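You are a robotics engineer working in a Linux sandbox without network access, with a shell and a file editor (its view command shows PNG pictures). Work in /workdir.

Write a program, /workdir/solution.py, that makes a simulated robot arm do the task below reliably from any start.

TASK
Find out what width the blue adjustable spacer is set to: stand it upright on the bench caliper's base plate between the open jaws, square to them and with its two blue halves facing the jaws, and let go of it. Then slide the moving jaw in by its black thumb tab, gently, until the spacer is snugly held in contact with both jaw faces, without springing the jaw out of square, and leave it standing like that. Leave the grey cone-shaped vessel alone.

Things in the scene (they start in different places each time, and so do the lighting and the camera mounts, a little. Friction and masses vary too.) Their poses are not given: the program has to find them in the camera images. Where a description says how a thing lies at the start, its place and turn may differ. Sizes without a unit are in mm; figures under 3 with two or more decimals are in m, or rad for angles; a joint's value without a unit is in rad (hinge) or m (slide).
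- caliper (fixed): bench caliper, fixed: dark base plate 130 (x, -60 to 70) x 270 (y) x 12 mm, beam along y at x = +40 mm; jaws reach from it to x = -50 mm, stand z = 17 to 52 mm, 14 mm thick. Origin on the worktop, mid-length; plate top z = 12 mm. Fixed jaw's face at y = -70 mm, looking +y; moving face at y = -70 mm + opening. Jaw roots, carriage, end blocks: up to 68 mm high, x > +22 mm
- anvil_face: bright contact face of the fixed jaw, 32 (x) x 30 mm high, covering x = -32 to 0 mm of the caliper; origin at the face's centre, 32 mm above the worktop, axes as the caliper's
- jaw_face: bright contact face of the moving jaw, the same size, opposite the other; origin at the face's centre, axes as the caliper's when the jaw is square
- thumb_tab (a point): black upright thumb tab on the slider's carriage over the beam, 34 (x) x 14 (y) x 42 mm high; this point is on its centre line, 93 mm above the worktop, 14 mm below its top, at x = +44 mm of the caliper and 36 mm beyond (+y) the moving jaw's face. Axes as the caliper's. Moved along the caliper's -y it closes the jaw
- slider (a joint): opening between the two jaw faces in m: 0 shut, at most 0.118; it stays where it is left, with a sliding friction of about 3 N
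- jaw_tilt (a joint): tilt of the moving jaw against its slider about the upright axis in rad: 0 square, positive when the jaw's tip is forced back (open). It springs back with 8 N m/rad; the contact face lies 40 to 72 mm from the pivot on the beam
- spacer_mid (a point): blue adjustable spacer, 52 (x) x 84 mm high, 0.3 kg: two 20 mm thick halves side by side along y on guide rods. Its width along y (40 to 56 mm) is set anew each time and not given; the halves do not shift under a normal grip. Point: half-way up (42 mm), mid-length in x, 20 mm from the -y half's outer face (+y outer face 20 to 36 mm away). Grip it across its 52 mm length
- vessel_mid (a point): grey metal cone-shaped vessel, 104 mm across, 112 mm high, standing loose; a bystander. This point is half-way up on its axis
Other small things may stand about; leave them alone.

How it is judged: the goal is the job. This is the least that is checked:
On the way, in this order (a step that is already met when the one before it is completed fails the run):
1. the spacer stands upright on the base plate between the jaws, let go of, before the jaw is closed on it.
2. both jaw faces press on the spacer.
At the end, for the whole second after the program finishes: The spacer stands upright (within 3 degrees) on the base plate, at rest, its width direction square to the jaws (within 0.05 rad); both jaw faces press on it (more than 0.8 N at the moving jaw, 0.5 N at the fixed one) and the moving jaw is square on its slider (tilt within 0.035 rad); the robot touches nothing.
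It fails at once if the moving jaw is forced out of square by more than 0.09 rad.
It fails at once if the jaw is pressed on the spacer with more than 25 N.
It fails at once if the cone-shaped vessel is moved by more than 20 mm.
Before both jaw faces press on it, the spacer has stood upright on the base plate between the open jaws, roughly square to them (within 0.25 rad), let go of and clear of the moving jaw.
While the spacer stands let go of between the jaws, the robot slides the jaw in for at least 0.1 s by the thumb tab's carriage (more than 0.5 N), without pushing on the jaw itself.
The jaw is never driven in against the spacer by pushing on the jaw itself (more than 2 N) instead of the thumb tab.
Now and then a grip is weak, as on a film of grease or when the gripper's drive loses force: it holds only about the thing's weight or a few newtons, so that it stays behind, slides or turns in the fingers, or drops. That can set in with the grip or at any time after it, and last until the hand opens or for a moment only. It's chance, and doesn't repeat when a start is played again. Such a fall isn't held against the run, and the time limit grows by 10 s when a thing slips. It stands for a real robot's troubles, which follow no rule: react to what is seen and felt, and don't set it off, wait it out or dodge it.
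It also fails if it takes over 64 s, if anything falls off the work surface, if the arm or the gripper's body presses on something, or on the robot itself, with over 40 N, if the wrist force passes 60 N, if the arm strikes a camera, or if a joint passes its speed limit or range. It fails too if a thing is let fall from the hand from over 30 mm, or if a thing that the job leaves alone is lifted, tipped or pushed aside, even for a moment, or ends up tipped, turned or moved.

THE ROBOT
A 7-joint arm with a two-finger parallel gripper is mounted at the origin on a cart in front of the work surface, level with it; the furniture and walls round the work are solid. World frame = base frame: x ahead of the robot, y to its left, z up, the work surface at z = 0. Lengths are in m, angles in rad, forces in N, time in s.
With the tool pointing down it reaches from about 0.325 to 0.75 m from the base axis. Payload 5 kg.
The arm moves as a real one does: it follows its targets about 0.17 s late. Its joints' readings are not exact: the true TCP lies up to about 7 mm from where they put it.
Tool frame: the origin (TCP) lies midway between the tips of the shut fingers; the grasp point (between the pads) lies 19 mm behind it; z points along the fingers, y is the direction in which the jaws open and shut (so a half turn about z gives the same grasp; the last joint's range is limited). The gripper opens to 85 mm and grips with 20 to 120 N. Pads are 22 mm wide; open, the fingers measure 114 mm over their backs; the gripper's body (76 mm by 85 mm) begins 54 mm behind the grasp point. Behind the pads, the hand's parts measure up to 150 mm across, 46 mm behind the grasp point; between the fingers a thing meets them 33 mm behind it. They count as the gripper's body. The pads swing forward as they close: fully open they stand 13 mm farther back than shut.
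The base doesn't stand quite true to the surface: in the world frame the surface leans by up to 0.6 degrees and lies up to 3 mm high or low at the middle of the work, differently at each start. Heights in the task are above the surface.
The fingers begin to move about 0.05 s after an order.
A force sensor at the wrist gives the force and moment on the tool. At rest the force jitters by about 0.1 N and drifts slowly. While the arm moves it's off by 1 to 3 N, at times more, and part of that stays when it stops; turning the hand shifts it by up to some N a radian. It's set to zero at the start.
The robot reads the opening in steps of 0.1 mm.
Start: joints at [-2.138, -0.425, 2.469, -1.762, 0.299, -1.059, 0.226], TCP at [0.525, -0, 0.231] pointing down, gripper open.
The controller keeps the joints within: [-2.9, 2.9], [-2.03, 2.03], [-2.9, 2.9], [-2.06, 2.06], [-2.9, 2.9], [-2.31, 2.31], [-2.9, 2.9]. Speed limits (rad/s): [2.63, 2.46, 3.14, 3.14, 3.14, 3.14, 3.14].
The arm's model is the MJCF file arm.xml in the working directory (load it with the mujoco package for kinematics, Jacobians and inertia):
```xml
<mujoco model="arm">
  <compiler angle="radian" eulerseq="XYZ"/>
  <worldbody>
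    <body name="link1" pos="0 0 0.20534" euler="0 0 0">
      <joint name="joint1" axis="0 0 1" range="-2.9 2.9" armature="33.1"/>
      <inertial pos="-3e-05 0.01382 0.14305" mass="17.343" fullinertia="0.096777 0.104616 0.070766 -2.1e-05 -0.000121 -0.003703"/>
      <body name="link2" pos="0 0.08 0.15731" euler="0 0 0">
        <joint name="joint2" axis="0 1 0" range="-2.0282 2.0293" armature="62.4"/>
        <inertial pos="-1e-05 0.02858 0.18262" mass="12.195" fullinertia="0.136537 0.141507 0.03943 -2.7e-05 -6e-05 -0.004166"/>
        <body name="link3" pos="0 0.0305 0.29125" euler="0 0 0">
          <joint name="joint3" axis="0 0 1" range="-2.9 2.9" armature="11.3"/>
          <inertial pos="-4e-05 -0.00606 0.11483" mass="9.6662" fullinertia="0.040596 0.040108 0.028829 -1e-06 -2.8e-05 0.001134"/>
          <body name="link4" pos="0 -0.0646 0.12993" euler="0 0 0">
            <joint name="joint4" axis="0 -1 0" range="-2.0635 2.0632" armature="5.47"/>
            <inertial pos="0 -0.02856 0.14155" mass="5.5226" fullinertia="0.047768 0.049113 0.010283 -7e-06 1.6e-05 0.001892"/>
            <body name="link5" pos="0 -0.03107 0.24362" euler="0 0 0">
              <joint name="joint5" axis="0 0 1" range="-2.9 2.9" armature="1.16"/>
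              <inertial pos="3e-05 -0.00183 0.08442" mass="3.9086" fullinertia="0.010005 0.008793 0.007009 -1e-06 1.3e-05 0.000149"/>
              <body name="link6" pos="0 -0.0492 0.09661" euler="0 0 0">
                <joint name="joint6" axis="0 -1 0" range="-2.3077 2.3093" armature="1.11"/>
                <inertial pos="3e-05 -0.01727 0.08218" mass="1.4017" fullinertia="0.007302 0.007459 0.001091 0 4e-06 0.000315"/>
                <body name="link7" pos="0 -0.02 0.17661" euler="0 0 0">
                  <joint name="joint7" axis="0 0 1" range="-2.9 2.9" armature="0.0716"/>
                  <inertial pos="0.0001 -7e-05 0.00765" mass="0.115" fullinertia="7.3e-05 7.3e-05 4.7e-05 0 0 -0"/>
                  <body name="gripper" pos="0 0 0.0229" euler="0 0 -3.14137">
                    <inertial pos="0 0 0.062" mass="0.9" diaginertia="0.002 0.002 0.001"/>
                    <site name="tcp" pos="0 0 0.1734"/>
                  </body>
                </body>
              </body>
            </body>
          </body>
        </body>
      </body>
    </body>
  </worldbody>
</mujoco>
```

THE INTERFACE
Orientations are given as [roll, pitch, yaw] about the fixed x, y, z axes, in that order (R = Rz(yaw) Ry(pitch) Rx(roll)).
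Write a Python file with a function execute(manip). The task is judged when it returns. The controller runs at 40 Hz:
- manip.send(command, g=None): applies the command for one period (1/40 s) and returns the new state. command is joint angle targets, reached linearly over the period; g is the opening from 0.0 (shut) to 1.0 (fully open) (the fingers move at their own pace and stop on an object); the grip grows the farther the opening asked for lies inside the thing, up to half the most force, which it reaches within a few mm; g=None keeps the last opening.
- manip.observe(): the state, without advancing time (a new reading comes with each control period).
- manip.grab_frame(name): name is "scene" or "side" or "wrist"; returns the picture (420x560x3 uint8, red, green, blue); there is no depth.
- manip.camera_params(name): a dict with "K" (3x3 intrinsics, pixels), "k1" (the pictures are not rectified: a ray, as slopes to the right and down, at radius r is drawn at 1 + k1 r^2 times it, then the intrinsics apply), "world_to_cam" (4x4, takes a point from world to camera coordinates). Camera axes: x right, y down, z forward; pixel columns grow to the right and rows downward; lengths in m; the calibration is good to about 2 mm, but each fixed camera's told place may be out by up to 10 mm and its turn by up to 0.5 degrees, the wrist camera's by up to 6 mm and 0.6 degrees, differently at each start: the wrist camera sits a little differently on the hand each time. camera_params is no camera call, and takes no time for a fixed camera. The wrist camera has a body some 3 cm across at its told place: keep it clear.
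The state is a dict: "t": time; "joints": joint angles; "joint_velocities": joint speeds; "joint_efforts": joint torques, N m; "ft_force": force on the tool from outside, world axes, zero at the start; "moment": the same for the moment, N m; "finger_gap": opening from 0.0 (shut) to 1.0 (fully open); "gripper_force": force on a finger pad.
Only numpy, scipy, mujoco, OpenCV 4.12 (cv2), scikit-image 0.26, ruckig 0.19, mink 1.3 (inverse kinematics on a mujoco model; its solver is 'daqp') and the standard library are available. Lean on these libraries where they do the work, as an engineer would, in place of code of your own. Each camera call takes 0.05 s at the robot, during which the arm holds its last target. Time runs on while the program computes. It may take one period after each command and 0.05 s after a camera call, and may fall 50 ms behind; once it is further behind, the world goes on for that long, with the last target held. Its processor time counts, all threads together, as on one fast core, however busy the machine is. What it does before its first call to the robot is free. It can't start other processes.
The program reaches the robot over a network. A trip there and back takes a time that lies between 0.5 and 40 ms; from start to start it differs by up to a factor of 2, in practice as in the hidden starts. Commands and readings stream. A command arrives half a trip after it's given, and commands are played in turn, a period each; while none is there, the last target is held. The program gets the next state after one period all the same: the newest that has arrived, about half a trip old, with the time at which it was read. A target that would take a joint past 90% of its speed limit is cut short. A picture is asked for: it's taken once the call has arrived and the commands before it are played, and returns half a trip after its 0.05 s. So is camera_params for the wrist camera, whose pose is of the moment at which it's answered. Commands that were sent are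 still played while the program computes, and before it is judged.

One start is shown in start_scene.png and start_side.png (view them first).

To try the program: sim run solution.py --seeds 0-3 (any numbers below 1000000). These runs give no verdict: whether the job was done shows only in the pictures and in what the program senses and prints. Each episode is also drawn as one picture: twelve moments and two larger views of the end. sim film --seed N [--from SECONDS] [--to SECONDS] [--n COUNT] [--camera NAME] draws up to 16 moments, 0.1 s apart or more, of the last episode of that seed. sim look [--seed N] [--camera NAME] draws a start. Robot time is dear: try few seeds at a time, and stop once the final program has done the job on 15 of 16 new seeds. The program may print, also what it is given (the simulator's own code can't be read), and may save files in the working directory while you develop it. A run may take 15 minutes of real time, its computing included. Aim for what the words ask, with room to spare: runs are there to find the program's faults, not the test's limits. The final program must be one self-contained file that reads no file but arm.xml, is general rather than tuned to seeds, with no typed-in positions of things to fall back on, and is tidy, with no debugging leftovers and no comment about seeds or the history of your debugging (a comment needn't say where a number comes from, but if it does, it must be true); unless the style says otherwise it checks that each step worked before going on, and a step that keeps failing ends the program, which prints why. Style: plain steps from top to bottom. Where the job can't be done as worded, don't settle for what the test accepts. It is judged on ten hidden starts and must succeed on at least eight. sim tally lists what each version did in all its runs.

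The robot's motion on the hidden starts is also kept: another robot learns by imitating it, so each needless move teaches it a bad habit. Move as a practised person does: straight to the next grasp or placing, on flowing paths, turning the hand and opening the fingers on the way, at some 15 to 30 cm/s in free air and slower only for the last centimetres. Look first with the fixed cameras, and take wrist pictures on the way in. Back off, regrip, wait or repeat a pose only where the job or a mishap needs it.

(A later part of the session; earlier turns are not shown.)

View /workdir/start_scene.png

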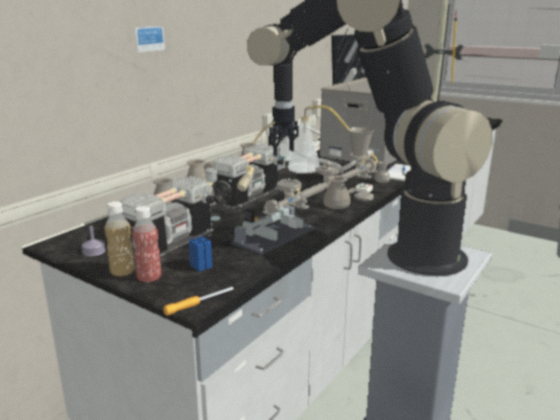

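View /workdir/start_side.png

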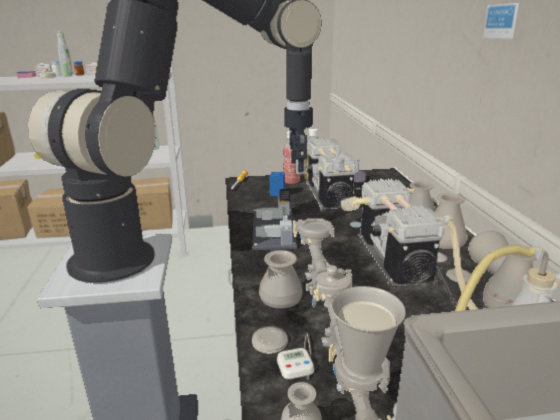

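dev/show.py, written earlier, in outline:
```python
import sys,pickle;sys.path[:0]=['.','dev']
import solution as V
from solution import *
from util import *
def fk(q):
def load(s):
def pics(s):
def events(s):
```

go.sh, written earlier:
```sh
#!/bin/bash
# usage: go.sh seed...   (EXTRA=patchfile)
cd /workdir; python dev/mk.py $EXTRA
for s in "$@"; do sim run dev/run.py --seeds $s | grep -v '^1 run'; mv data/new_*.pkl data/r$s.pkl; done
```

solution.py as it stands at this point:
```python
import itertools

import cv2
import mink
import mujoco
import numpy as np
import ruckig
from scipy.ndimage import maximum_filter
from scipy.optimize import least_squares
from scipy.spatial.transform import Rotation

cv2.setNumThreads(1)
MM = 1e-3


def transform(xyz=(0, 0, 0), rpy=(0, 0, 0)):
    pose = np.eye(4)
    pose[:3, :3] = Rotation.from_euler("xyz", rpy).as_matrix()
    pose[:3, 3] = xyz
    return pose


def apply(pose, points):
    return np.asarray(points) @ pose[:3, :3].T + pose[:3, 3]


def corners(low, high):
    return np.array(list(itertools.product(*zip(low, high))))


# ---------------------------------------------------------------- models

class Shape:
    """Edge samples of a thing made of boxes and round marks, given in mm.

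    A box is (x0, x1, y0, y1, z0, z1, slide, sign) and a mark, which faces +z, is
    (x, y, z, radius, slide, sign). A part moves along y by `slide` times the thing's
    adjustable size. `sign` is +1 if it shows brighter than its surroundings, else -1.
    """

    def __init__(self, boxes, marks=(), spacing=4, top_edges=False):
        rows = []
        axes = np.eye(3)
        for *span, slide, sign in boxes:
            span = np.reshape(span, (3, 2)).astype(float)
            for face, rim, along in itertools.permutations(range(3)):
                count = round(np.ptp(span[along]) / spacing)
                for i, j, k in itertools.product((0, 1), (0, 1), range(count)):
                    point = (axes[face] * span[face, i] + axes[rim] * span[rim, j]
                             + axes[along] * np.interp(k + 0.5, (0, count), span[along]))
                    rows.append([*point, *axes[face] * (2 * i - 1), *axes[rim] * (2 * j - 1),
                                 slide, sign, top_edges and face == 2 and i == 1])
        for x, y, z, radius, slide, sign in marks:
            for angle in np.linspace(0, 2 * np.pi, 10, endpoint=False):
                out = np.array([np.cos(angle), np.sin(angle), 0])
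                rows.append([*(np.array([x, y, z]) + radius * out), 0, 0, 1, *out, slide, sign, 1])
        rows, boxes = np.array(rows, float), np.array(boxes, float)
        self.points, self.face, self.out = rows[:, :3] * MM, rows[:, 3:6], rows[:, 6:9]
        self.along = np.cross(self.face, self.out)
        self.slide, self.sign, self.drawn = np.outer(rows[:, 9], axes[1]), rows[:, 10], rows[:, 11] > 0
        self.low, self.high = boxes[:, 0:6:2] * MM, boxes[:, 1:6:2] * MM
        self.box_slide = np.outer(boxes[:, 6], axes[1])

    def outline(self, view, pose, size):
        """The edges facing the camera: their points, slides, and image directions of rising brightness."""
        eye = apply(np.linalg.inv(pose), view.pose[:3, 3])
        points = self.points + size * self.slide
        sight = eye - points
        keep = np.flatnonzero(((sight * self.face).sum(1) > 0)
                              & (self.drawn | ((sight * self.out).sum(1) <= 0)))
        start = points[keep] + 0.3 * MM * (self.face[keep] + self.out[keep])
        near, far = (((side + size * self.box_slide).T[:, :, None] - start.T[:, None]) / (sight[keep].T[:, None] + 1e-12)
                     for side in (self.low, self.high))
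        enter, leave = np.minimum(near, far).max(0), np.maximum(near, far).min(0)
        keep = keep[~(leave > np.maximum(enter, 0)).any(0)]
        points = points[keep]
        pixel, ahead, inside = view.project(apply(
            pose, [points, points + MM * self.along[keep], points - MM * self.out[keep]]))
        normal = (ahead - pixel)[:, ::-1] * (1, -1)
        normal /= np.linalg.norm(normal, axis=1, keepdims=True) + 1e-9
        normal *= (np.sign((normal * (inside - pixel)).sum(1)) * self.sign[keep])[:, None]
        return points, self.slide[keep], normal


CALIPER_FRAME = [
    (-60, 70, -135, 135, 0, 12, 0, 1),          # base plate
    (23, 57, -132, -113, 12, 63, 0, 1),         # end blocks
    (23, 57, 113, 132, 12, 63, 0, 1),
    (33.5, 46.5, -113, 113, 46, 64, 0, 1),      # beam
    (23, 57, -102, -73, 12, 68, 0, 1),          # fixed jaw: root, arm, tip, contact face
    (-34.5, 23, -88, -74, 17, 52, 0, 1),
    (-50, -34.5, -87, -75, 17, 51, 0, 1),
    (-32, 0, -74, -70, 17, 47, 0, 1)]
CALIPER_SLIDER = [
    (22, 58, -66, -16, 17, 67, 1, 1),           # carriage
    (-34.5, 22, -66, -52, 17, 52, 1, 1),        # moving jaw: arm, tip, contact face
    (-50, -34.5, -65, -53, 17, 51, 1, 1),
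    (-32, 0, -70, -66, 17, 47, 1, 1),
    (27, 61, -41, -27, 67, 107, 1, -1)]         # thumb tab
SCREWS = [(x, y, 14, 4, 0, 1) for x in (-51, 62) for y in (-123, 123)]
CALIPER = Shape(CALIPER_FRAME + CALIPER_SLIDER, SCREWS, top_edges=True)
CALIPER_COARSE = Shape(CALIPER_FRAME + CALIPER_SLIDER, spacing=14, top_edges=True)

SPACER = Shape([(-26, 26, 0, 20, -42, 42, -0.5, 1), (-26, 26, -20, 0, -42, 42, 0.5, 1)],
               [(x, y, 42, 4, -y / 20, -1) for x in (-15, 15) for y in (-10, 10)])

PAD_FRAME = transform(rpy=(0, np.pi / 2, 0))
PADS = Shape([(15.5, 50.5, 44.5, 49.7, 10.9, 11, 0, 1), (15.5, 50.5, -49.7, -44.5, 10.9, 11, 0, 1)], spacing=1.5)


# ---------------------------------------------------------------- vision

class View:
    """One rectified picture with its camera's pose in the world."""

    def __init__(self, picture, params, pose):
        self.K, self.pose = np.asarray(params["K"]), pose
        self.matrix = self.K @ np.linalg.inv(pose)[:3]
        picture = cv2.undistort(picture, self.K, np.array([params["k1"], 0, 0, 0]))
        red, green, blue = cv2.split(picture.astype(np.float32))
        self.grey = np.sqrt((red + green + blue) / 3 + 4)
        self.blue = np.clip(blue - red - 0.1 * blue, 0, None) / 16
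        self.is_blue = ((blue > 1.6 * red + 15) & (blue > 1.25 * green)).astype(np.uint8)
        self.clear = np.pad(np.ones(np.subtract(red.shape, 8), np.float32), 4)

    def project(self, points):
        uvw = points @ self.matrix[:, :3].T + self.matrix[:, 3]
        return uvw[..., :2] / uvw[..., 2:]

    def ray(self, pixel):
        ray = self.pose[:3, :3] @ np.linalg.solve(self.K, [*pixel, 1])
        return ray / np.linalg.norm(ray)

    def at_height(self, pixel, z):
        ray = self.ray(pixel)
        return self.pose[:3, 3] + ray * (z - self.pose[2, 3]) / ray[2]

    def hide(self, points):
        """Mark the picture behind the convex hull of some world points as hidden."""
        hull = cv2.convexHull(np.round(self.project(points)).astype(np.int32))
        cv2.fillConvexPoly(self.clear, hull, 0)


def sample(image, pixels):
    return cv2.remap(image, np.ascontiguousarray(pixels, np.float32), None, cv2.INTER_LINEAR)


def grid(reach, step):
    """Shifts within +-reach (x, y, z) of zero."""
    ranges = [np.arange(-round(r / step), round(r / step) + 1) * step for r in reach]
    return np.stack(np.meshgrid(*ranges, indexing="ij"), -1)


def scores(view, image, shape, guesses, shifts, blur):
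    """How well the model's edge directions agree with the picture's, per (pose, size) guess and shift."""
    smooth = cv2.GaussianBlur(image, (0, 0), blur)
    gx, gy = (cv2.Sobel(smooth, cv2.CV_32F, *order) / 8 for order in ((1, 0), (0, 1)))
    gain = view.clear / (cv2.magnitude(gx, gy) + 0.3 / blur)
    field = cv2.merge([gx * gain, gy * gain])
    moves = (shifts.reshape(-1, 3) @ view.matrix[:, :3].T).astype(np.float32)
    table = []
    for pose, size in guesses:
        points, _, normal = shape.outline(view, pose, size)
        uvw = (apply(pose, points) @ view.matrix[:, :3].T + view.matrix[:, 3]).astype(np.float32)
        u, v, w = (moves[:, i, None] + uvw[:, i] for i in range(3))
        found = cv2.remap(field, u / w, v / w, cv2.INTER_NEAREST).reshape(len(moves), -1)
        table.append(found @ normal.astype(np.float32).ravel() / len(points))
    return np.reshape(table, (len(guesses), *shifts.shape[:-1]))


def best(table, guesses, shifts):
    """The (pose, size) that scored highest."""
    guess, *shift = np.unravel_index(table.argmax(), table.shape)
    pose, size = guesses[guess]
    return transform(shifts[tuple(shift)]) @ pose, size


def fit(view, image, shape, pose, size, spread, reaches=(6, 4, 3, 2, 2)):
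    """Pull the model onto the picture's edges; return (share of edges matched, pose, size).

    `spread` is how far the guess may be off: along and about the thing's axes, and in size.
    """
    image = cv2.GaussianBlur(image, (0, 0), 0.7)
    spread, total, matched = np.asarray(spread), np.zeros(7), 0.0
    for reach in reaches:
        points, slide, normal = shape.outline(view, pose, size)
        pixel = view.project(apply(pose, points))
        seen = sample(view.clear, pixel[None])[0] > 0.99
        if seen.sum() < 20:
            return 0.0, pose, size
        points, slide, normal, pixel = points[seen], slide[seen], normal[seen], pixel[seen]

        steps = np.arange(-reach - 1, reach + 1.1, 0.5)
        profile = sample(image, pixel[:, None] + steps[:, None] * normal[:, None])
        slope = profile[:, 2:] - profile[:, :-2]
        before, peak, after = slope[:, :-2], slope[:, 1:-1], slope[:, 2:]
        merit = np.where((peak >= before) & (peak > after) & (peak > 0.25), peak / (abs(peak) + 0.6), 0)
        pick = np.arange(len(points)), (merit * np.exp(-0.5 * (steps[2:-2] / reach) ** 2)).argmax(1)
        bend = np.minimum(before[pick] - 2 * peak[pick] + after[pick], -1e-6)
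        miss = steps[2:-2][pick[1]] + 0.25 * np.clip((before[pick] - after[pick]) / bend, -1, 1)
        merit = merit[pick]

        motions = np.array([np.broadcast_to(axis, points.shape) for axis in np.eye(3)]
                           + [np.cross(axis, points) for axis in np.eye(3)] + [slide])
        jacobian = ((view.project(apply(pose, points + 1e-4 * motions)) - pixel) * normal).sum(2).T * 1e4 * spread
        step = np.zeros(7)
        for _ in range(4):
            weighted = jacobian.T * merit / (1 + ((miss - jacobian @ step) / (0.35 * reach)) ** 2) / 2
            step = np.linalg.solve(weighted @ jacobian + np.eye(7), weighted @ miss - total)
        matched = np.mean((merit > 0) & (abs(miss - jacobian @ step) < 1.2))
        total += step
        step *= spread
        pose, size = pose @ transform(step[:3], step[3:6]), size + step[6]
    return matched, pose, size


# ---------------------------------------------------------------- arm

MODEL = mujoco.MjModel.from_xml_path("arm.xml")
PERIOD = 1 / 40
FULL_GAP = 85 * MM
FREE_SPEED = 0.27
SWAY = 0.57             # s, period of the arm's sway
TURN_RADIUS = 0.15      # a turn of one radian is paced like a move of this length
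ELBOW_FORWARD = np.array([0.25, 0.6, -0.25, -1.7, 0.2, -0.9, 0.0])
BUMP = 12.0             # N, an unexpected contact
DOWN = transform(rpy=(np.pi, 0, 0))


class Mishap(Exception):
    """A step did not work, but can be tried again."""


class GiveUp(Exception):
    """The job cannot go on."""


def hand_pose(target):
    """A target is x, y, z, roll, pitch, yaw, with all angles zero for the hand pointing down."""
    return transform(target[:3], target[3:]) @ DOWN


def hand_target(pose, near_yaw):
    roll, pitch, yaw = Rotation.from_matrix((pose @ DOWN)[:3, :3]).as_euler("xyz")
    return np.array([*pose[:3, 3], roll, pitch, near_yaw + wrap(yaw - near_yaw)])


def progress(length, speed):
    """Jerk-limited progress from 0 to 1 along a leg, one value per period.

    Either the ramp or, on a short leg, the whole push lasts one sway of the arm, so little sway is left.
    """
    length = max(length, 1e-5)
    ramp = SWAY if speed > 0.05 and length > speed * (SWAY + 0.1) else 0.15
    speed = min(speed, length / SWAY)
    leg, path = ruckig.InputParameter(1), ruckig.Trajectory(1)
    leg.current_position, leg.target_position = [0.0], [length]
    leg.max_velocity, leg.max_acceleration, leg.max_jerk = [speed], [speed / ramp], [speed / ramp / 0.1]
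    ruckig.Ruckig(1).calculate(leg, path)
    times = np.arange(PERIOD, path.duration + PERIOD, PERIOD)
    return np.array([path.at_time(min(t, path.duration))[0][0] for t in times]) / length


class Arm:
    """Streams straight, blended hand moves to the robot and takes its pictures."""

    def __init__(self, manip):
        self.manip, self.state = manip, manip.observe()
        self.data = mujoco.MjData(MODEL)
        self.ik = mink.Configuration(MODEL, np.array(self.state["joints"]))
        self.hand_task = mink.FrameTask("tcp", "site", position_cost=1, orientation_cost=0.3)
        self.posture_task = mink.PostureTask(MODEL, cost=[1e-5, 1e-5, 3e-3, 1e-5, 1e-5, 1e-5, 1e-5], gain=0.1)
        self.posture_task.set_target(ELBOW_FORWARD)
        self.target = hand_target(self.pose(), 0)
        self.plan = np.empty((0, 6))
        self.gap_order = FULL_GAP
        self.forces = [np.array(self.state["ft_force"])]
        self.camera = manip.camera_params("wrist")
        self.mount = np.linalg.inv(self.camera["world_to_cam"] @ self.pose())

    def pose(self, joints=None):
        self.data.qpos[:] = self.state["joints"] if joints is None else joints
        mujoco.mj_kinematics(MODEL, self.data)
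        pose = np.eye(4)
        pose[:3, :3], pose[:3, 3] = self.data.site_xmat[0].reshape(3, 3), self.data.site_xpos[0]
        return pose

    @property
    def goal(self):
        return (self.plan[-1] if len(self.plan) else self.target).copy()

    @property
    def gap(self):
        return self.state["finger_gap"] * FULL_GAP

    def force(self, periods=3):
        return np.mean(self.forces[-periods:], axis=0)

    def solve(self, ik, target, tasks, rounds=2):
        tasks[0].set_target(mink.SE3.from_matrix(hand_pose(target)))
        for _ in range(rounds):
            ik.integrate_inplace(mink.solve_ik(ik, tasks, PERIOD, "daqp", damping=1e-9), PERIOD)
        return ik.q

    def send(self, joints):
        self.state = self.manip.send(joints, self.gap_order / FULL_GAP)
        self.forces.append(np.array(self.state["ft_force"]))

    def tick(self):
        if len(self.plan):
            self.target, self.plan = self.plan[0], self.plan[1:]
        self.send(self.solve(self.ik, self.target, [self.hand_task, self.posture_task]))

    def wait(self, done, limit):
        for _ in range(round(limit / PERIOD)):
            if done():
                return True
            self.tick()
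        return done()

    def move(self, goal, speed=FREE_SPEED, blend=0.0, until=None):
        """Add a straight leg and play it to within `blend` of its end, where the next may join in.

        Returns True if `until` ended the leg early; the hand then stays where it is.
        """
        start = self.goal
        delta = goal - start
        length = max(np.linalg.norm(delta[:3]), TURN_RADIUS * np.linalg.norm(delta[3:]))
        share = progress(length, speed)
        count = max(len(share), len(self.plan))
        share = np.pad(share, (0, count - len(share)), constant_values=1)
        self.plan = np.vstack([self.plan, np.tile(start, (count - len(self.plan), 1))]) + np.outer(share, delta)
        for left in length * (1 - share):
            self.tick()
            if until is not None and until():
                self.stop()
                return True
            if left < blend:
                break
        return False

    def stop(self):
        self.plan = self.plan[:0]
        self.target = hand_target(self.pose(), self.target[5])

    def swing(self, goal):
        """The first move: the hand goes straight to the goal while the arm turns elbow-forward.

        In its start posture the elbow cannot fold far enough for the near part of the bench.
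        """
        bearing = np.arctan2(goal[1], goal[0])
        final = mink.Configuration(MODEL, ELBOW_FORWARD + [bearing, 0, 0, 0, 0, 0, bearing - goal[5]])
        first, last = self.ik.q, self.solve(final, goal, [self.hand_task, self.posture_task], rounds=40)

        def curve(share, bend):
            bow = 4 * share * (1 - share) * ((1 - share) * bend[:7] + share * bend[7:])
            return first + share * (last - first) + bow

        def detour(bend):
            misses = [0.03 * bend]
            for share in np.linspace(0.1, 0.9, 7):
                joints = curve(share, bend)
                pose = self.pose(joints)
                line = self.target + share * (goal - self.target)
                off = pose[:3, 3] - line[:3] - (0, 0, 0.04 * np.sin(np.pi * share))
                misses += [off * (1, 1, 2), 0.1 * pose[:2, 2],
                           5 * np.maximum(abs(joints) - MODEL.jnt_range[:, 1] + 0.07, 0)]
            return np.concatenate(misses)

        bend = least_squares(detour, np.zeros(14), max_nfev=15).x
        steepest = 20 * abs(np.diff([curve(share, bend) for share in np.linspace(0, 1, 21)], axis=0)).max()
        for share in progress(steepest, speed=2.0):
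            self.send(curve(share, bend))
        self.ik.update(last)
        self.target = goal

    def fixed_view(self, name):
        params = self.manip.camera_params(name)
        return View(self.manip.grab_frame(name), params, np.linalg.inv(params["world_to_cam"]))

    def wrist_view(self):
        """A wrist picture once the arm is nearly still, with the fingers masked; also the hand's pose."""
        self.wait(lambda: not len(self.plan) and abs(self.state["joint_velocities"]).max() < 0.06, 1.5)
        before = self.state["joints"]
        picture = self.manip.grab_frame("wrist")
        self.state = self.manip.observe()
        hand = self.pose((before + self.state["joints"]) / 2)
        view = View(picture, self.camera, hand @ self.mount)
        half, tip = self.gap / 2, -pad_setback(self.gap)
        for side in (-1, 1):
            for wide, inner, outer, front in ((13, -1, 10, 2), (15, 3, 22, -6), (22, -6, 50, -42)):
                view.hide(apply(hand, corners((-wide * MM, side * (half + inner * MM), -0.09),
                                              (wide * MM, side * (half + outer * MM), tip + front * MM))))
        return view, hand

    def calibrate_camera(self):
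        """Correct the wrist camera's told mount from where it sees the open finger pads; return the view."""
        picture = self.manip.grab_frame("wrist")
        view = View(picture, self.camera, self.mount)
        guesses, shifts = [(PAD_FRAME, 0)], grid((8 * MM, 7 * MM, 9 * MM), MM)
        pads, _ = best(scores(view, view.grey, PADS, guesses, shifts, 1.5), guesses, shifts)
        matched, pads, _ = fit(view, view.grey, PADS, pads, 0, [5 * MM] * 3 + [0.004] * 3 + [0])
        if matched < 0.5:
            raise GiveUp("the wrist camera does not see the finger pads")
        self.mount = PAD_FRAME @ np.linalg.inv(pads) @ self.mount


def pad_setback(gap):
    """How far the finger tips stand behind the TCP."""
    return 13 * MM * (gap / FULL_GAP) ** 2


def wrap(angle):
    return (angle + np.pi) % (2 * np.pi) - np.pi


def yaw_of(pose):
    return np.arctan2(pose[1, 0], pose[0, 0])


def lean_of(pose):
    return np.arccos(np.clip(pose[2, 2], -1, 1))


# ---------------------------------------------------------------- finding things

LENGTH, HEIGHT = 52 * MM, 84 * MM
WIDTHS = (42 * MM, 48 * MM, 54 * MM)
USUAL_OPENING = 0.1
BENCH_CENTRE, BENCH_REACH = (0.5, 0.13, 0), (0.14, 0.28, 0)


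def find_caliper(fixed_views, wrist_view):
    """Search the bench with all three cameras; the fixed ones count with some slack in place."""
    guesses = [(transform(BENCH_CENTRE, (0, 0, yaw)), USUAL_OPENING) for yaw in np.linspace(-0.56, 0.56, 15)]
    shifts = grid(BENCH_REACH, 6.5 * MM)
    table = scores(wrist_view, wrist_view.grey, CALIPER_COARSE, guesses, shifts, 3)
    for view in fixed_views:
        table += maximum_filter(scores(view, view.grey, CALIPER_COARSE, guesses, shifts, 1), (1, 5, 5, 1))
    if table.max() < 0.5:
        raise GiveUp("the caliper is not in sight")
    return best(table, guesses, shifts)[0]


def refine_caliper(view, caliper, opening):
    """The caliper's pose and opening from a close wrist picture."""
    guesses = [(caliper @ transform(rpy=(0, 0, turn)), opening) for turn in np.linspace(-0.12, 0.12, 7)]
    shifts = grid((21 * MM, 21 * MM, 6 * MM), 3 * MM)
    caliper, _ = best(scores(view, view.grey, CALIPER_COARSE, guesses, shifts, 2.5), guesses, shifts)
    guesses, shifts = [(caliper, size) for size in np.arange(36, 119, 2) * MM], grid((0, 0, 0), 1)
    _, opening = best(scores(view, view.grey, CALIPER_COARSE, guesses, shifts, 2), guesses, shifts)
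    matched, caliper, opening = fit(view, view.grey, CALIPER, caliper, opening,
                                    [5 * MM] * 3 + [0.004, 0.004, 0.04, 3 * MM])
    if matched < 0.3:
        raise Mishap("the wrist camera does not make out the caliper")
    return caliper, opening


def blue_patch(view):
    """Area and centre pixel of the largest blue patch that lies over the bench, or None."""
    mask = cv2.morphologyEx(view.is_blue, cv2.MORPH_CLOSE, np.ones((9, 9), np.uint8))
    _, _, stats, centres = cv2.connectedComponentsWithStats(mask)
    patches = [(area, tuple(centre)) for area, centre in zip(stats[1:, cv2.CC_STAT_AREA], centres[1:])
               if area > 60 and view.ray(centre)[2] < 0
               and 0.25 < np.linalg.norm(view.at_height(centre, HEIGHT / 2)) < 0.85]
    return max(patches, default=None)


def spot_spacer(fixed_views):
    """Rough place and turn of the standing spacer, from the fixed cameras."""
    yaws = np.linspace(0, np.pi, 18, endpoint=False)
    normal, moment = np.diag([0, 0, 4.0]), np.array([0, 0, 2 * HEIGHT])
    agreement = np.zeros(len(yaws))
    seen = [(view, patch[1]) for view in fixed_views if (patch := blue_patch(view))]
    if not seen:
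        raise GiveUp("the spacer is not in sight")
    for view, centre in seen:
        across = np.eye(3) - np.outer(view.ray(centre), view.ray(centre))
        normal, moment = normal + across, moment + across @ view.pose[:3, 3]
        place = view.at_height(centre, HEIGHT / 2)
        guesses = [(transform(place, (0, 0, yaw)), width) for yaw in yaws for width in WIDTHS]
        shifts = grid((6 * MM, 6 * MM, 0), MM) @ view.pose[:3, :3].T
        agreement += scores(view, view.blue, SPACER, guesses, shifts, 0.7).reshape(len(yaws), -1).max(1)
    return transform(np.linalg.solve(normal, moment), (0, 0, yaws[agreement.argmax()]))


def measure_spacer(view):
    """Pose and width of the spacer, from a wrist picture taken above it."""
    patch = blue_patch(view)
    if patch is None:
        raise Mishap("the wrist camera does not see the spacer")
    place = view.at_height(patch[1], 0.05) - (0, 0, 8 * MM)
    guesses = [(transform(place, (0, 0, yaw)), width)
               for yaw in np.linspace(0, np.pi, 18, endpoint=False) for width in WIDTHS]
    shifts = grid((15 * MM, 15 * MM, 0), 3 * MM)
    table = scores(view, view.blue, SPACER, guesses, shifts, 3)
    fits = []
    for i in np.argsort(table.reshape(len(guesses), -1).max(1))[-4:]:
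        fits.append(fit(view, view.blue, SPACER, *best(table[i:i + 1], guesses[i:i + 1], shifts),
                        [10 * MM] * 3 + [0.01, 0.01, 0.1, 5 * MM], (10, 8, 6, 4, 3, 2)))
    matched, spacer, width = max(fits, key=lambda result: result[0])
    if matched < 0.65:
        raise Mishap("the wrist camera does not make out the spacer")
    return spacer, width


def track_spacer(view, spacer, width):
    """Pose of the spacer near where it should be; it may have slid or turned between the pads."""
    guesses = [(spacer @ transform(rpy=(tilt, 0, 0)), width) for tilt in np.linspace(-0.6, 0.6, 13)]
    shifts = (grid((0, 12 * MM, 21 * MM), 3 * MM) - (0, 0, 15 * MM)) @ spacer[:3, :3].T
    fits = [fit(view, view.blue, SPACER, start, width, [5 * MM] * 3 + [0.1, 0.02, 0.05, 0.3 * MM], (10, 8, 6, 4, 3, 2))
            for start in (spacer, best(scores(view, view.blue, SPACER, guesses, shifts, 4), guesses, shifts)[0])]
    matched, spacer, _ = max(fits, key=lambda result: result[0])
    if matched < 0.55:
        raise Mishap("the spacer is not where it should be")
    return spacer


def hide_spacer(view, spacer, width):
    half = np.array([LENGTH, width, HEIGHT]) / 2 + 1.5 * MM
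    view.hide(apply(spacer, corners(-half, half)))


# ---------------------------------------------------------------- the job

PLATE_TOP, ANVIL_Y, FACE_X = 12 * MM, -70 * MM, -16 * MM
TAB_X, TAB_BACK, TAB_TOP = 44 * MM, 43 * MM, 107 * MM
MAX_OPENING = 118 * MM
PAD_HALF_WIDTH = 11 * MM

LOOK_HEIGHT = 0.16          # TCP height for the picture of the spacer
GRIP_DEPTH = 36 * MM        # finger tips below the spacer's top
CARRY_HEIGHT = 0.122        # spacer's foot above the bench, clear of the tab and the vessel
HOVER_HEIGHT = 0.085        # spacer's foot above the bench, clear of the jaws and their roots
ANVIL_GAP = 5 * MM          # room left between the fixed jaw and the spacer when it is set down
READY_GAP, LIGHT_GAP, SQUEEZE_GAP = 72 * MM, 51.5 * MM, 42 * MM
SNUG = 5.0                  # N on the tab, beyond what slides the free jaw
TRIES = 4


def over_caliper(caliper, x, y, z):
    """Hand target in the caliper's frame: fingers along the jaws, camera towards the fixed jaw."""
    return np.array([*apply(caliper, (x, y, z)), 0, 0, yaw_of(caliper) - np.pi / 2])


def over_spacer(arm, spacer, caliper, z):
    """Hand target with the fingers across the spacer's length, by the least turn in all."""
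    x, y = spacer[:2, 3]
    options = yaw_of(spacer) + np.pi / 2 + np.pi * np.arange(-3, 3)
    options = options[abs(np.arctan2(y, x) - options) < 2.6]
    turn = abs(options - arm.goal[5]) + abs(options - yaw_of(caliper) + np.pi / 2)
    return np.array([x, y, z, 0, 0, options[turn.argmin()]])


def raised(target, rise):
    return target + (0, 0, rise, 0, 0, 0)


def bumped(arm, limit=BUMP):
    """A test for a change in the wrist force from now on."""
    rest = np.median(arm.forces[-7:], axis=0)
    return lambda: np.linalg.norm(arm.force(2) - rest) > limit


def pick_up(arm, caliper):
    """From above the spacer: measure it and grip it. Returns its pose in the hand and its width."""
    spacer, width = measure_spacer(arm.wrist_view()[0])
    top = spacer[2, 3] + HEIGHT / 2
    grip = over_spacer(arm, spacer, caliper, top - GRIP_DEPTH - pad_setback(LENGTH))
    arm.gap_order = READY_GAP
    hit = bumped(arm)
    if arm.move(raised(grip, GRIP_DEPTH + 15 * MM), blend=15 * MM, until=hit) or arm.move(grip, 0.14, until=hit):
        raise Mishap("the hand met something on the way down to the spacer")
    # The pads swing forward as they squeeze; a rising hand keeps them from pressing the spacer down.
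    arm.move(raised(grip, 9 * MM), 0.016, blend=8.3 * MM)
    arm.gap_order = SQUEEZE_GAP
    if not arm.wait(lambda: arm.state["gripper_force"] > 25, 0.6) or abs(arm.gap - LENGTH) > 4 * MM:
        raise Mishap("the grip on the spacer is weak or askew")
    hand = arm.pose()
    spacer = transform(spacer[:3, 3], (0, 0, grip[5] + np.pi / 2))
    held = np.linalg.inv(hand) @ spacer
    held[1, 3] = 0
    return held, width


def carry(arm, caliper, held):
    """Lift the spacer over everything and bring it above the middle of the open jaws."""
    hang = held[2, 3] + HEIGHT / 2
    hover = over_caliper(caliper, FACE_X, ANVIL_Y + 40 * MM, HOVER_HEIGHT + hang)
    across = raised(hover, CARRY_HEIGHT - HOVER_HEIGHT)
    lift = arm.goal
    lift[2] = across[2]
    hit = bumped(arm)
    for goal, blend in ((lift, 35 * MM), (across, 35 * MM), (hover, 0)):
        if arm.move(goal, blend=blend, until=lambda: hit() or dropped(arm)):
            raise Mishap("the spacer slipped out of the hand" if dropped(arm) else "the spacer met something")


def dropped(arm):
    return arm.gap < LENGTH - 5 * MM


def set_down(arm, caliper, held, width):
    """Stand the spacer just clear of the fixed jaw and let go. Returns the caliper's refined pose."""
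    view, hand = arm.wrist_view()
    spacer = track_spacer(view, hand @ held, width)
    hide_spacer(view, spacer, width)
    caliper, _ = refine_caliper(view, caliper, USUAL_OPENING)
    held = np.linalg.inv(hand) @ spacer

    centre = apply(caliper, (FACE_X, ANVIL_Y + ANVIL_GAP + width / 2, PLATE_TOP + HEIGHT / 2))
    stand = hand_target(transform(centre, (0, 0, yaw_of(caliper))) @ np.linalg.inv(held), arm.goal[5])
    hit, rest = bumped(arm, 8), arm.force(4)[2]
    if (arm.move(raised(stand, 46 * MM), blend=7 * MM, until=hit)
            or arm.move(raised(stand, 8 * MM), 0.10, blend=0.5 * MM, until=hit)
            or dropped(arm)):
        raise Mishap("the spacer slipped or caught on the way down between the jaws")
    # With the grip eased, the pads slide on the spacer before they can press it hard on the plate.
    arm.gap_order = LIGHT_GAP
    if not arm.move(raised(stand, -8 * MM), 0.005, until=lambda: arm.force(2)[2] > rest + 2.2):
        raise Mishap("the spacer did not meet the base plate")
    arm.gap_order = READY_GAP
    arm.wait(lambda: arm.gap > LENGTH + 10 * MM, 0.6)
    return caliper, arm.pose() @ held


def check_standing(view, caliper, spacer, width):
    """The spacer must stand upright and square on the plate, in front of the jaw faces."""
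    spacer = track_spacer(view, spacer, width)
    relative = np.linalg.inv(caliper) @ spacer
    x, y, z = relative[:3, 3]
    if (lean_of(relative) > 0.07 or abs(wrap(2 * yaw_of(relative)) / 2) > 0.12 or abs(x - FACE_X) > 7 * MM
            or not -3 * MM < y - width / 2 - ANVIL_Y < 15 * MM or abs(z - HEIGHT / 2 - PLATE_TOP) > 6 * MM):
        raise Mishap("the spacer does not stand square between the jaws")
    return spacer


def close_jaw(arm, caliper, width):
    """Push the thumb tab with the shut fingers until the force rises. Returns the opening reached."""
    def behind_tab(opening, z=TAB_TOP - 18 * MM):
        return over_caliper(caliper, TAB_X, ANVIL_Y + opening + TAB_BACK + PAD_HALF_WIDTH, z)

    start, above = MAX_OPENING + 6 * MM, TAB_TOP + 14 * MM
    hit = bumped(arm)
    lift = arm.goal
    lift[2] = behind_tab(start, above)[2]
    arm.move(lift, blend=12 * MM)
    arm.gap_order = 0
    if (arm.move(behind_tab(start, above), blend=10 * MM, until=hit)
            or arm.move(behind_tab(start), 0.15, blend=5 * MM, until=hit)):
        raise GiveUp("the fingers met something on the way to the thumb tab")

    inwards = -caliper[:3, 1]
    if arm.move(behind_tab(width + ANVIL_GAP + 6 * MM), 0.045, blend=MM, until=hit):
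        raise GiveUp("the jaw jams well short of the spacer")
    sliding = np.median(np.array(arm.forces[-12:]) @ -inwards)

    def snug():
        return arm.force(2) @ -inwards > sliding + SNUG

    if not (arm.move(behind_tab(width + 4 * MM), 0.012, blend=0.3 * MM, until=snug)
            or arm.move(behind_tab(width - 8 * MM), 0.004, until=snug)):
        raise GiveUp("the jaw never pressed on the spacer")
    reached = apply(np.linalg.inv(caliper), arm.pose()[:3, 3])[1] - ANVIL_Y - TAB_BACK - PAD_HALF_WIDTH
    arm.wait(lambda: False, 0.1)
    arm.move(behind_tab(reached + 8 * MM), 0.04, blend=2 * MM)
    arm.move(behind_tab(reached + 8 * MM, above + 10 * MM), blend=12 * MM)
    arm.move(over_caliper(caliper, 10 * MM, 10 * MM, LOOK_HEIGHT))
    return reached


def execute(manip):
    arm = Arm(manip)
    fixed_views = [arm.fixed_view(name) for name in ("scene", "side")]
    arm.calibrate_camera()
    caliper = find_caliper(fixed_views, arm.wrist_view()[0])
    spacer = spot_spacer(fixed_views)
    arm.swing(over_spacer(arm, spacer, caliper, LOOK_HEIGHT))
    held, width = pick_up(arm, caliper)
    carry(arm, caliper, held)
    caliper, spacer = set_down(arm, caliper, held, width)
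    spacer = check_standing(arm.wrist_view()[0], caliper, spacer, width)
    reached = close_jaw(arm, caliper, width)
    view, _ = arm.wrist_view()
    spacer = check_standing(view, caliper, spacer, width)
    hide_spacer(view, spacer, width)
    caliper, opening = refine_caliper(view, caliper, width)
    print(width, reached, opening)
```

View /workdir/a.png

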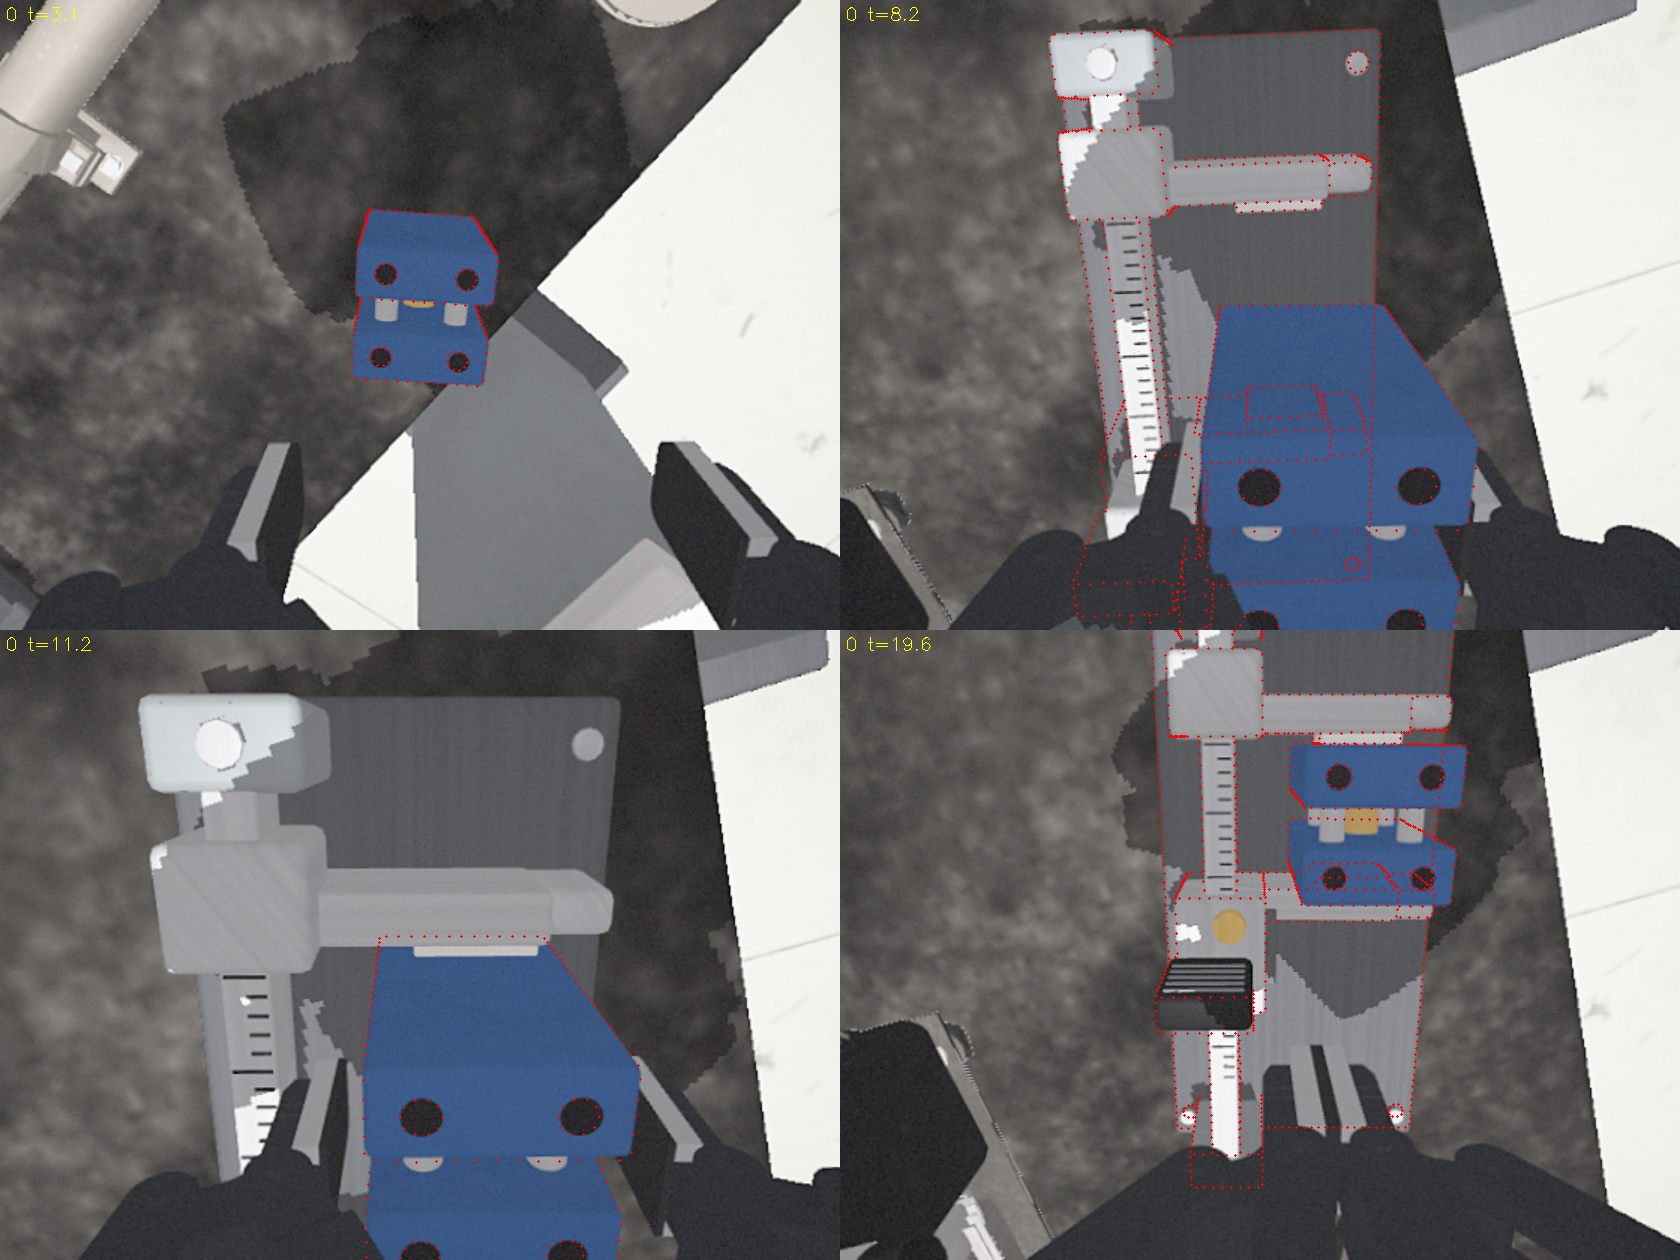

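```bash
cd /workdir; python - <<'E'
s=open('solution.py').read()
a=s.index('def pick_up(')
s=s[:a]+'''def holding(arm):
    return arm.gap > LENGTH - 4 * MM and arm.state["gripper_force"] > 0.7


def pick_up(arm, caliper, spacer):
    """Come down on the standing spacer and grip it across its length. Returns its pose in the hand."""
    top = spacer[2, 3] + HEIGHT / 2
    grip = over_spacer(arm, spacer, caliper, top - GRIP_DEPTH - pad_setback(LENGTH))
    arm.gap_order = READY_GAP
    hit = bumped(arm)
    if (arm.move(raised(grip, GRIP_DEPTH + 15 * MM), blend=15 * MM, until=hit)
            or arm.move(grip, 0.14, blend=0.1 * MM, until=hit)):
        raise Mishap("the hand met something on the way down to the spacer")
    # The pads swing forward as they squeeze; a rising hand keeps them from pressing the spacer down.
    arm.move(raised(grip, 9 * MM), 0.016, blend=8.3 * MM)
    arm.gap_order = SQUEEZE_GAP
    if not arm.wait(lambda: arm.state["gripper_force"] > FIRM, 0.6) or abs(arm.gap - LENGTH) > 4 * MM:
        raise Mishap("the grip on the spacer is weak or askew")
    held = np.linalg.inv(arm.pose()) @ transform(spacer[:3, 3], (0, 0, grip[5] + np.pi / 2))
    held[1, 3] = 0
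    return held


def carry(arm, caliper, held):
    """Lift the spacer over everything and bring it above the open jaws."""
    hang = held[2, 3] + HEIGHT / 2
    hover = over_caliper(caliper, FACE_X, ANVIL_Y + 40 * MM, HOVER_HEIGHT + hang)
    across = raised(hover, CARRY_HEIGHT - HOVER_HEIGHT)
    lift = arm.goal
    lift[2] = across[2]
    hit = bumped(arm)
    for goal, blend in ((lift, 45 * MM), (across, 45 * MM), (hover, 0)):
        if arm.move(goal, blend=blend, until=lambda: hit() or not holding(arm)):
            raise Mishap("the spacer met something" if holding(arm) else "the spacer slipped out of the hand")


def set_down(arm, caliper, held, width):
    """Stand the spacer just clear of the fixed jaw and let go. Returns its pose and the caliper's."""
    view, hand = arm.wrist_view()
    spacer = track_spacer(view, hand @ held, width)
    hide_spacer(view, spacer, width)
    caliper, _ = refine_caliper(view, caliper, USUAL_OPENING)
    held = np.linalg.inv(hand) @ spacer
    centre = apply(caliper, (FACE_X, ANVIL_Y + ANVIL_GAP + width / 2, PLATE_TOP + HEIGHT / 2))
    stand = hand_target(transform(centre, (0, 0, yaw_of(caliper))) @ np.linalg.inv(held), arm.goal[5])

    # With the grip eased, the pads slide on the spacer before the stiff arm can press it down hard.
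    arm.gap_order = LIGHT_GAP
    hit, hanging = bumped(arm, 8), arm.force(4)[2]
    for rise, blend in ((48 * MM, 5 * MM), (6 * MM, 2 * MM)):
        if arm.move(raised(stand, rise), blend=blend, until=lambda: hit() or not holding(arm)):
            raise Mishap("the spacer slipped or caught on the way down between the jaws")
    if not arm.move(raised(stand, -8 * MM), 0.007, until=lambda: arm.force(2)[2] > hanging + 2.2):
        raise Mishap("the spacer did not meet the base plate")
    let_go(arm)
    return arm.pose() @ held, caliper


def let_go(arm):
    arm.gap_order = READY_GAP
    arm.wait(lambda: arm.gap > LENGTH + 10 * MM, 0.6)


def stands_ready(caliper, spacer, width):
    """Is the spacer upright and square on the plate, in front of the jaw faces?"""
    relative = np.linalg.inv(caliper) @ spacer
    x, y, z = relative[:3, 3]
    return (lean_of(relative) < 0.07 and abs(wrap(2 * yaw_of(relative)) / 2) < 0.12 and abs(x - FACE_X) < 7 * MM
            and -3 * MM < y - width / 2 - ANVIL_Y < 22 * MM and abs(z - HEIGHT / 2 - PLATE_TOP) < 6 * MM)


def close_jaw(arm, caliper, spacer, width):
    """Push the thumb tab with the shut fingers until the force rises, then take the hand away."""
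    def behind_tab(opening, z=TAB_TOP - 18 * MM):
        return over_caliper(caliper, TAB_X, ANVIL_Y + opening + TAB_BACK + PAD_HALF_WIDTH, z)

    start, above = MAX_OPENING + 7 * MM, TAB_TOP + 15 * MM
    lift = arm.goal
    lift[2] = max(lift[2], behind_tab(start, above)[2])
    arm.move(lift, blend=16 * MM)
    arm.gap_order = 0
    hit = bumped(arm)
    if (arm.move(behind_tab(start, above), blend=10 * MM, until=hit)
            or arm.move(behind_tab(start), blend=7 * MM, until=hit)):
        raise GiveUp("the fingers met something on the way to the thumb tab")

    first_touch = apply(np.linalg.inv(caliper), spacer[:3, 3])[1] + width / 2 - ANVIL_Y
    if arm.move(behind_tab(first_touch + 4 * MM), 0.045, blend=5 * MM, until=hit):
        raise GiveUp("the jaw jams well short of the spacer")
    outwards = caliper[:3, 1]
    sliding = np.median(np.array(arm.forces[-8:]) @ outwards)

    def snug():
        return arm.force(2) @ outwards > sliding + SNUG

    if not (arm.move(behind_tab(width + 2 * MM), 0.014, blend=1.5 * MM, until=snug)
            or arm.move(behind_tab(width - 9 * MM), 0.0045, until=snug)):
        raise GiveUp("the jaw never pressed on the spacer")
    reached = apply(np.linalg.inv(caliper), arm.pose()[:3, 3])[1] - ANVIL_Y - TAB_BACK - PAD_HALF_WIDTH
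    arm.move(behind_tab(reached + 10 * MM), blend=5 * MM)
    arm.move(behind_tab(reached + 10 * MM, above + 15 * MM), blend=15 * MM)
    arm.move(over_caliper(caliper, 20 * MM, 20 * MM, LOOK_HEIGHT))
    return reached


def recover(arm, caliper, home):
    """After a mishap: put the spacer back if it is still held, and look at it afresh from above."""
    if holding(arm):
        here = arm.goal
        if np.linalg.norm(here[:2] - home[:2]) > 15 * MM:
            here[2] = home[2] = LOOK_HEIGHT + GRIP_DEPTH
            arm.gap_order = SQUEEZE_GAP
            arm.move(here, blend=30 * MM)
            arm.move(home, blend=30 * MM)
            home[2] = 0.09
            arm.move(home)
        arm.gap_order = LIGHT_GAP
        arm.wait(lambda: False, 0.2)
        home[2] = 0.03
        hanging = arm.force(4)[2]
        arm.move(home, 0.025, until=lambda: arm.force(2)[2] > hanging + 2.2 or not holding(arm))
    let_go(arm)
    look = arm.goal
    look[2:5] = max(look[2], LOOK_HEIGHT), 0, 0
    arm.move(look)
    try:
        return measure_spacer(arm.wrist_view()[0])
    except Mishap:
        spacer = spot_spacer([arm.fixed_view(name) for name in FIXED_CAMERAS])
        arm.move(over_spacer(arm, spacer, caliper, LOOK_HEIGHT + 20 * MM))
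        return measure_spacer(arm.wrist_view()[0])


def do_job(arm):
    # 1. Look: the caliper and the spacer, roughly.
    fixed_views = [arm.fixed_view(name) for name in FIXED_CAMERAS]
    arm.calibrate_camera()
    caliper = find_caliper(fixed_views, arm.wrist_view()[0])
    arm.swing(over_spacer(arm, spot_spacer(fixed_views), caliper, LOOK_HEIGHT))

    # 2. Stand the spacer between the jaws.
    home = arm.goal
    for attempt in range(TRIES):
        try:
            spacer, width = recover(arm, caliper, home.copy()) if attempt else measure_spacer(arm.wrist_view()[0])
            if not stands_ready(caliper, spacer, width):
                held = pick_up(arm, caliper, spacer)
                home = arm.goal
                carry(arm, caliper, held)
                spacer, caliper = set_down(arm, caliper, held, width)
                spacer = track_spacer(arm.wrist_view()[0], spacer, width)
            if not stands_ready(caliper, spacer, width):
                raise Mishap("the spacer does not stand square between the jaws")
            break
        except Mishap as mishap:
            print(f"Mishap: {mishap}.")
    else:
        raise GiveUp(f"the spacer could not be stood between the jaws in {TRIES} tries")

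    # 3. Slide the jaw in.
    reached = close_jaw(arm, caliper, spacer, width)

    # 4. Check the result and read the caliper.
    view, _ = arm.wrist_view()
    spacer = track_spacer(view, spacer, width)
    hide_spacer(view, spacer, width)
    caliper, opening = refine_caliper(view, caliper, width)
    print(width, reached, opening, stands_ready(caliper, spacer, width))


def execute(manip):
    try:
        do_job(Arm(manip))
    except (GiveUp, Mishap) as reason:
        print(f"Stopped: {reason}.")
'''
s=s.replace("TRIES = 4",'FIRM = 25.0                 # N on a pad, a sound grip\nTRIES = 4\nFIXED_CAMERAS = ("scene", "side")')
open('solution.py','w').write(s)
E
cat > dev/summ.py <<'E'
import sys;sys.path[:0]=['.','dev']
from show import *
for s in sys.argv[1:]:
    log,fr,ev=load(s);t=np.array([l[2]['t'] for l in log]);F=np.array([l[2]['ft_force'] for l in log]);G=np.array([l[1] for l in log])*85;GF=np.array([l[2]['gripper_force'] for l in log]);P=np.array([fk(l[2]['joints'])[:3,3] for l in log])
    cal=[e for e in ev if e[0]=='fit' and e[4]=='CALIPER'];sp=[e for e in ev if e[0]=='fit' and e[4]=='SPACER']
    E={e[0]:e for e in ev if e[0]!='fit'}
    if 'close_jaw' not in E: print(s,'incomplete');continue
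    C=cal[-2][5][1];k=np.flatnonzero((abs(G-51.5)<.3))
    pk=(t>E['pick_up'][1])&(t<E['pick_up'][2]+.3);sd=(t>E['set_down'][1])&(t<E['set_down'][2]);cj=(t>E['close_jaw'][1])&(t<E['close_jaw'][2])
    rel=lambda C,S:(np.round((np.linalg.inv(C)@S[1])[:3,3]*1000-(-16,-70+S[2]*500,54),1),round(float(wrap(2*yaw_of(np.linalg.inv(C)@S[1]))/2),3))
    fi=sorted({e[2] for e in sp});b=lambda i:max((e[5] for e in sp if e[2]==i),key=lambda r:r[0])
    f=F[cj]@C[:3,1];f-=np.median(f[:40]);o=((P[cj]-C[:3,3])@C[:3,1])*1000+16;z=P[cj][:,2]-C[2,3]
    i0=np.flatnonzero((f>2.3)&(z<.1)&(t[cj]>t[cj][np.argmax(o)]))[0]
    print(s,'T %.1f pickF %.0f lightF %.0f-%.0f downF %.0f'%(t[-1],np.linalg.norm(F[pk],axis=1).max(),GF[k[8:]].min(),GF[k[8:]].max(),F[sd][:,2].max()),'placed',*rel(C,b(fi[-2])),'final',*rel(cal[-1][5][1],b(fi[-1])),'open0 %.0f slide %.1f peak %.1f'%(o[i0],np.median(f[i0+3:i0+20]),f.max()),'q',np.round([b(i)[0]*100 for i in fi]+[c[5][0]*100 for c in cal]))
E
dev/go.sh 1 2 10 14 59; python dev/summ.py 1 2 10 14 59
```

```text
seed 1: ran (14.36 s, 0.49 s of it while the program computed)
  peaks (forces smoothed over 0.04 s; joint_speed as a share of its limit): {'wrist_N': 37.8, 'joint_speed': 0.63}
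  printed:
    Stopped: the jaw jams well short of the spacer.
seed 1 drawn, picture: /workdir/pics/film_19_1.png
seed 2: ran (18.88 s, 0.63 s of it while the program computed)
  peaks (forces smoothed over 0.04 s; joint_speed as a share of its limit): {'wrist_N': 26.25, 'joint_speed': 0.74}
  printed:
    0.051554103533070376 0.04876603254828825 0.05287964669200291 True
seed 2 drawn, picture: /workdir/pics/film_20_2.png
seed 10: ran (19.18 s, 0.7 s of it while the program computed)
  peaks (forces smoothed over 0.04 s; joint_speed as a share of its limit): {'wrist_N': 33.27, 'joint_speed': 0.7}
  printed:
    0.04369959592738939 0.04146626118581269 0.044990356307040805 True
seed 10 drawn, picture: /workdir/pics/film_21_10.png
seed 14: ran (11.98 s, 0.68 s of it while the program computed)
  peaks (forces smoothed over 0.04 s; joint_speed as a share of its limit): {'wrist_N': 61.73, 'joint_speed': 0.69}
  printed:
    Stopped: the fingers met something on the way to the thumb tab.
seed 14 drawn, picture: /workdir/pics/film_22_14.png
seed 59: ran (19.74 s, 0.84 s of it while the program computed)
  peaks (forces smoothed over 0.04 s; joint_speed as a share of its limit): {'wrist_N': 22.29, 'joint_speed': 0.76}
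  printed:
    0.044605932422213404 0.041840071676159316 0.04517923532793921 True
seed 59 drawn, picture: /workdir/pics/film_23_59.png
1 incomplete
2 T 17.5 pickF 5 lightF 17-18 downF 39 placed [0.2 4.8 3.3] -0.003 final [-1.8  1.   0.3] -0.014 open0 102 slide 3.6 peak 9.6 q [94. 80. 66. 88. 69. 74.]
10 T 17.8 pickF 10 lightF 19-22 downF 44 placed [0.1 5.4 2.9] 0.0 final [-0.9  1.  -0.8] -0.012 open0 100 slide 3.4 peak 9.5 q [97. 80. 69. 91. 65. 62.]
14 incomplete
59 T 18.3 pickF 9 lightF 21-22 downF 32 placed [0.2 5.1 3.2] 0.001 final [-0.3  0.4 -0.9] -0.006 open0 94 slide 3.5 peak 9.3 q [97. 77. 59. 89. 72. 62.]
```

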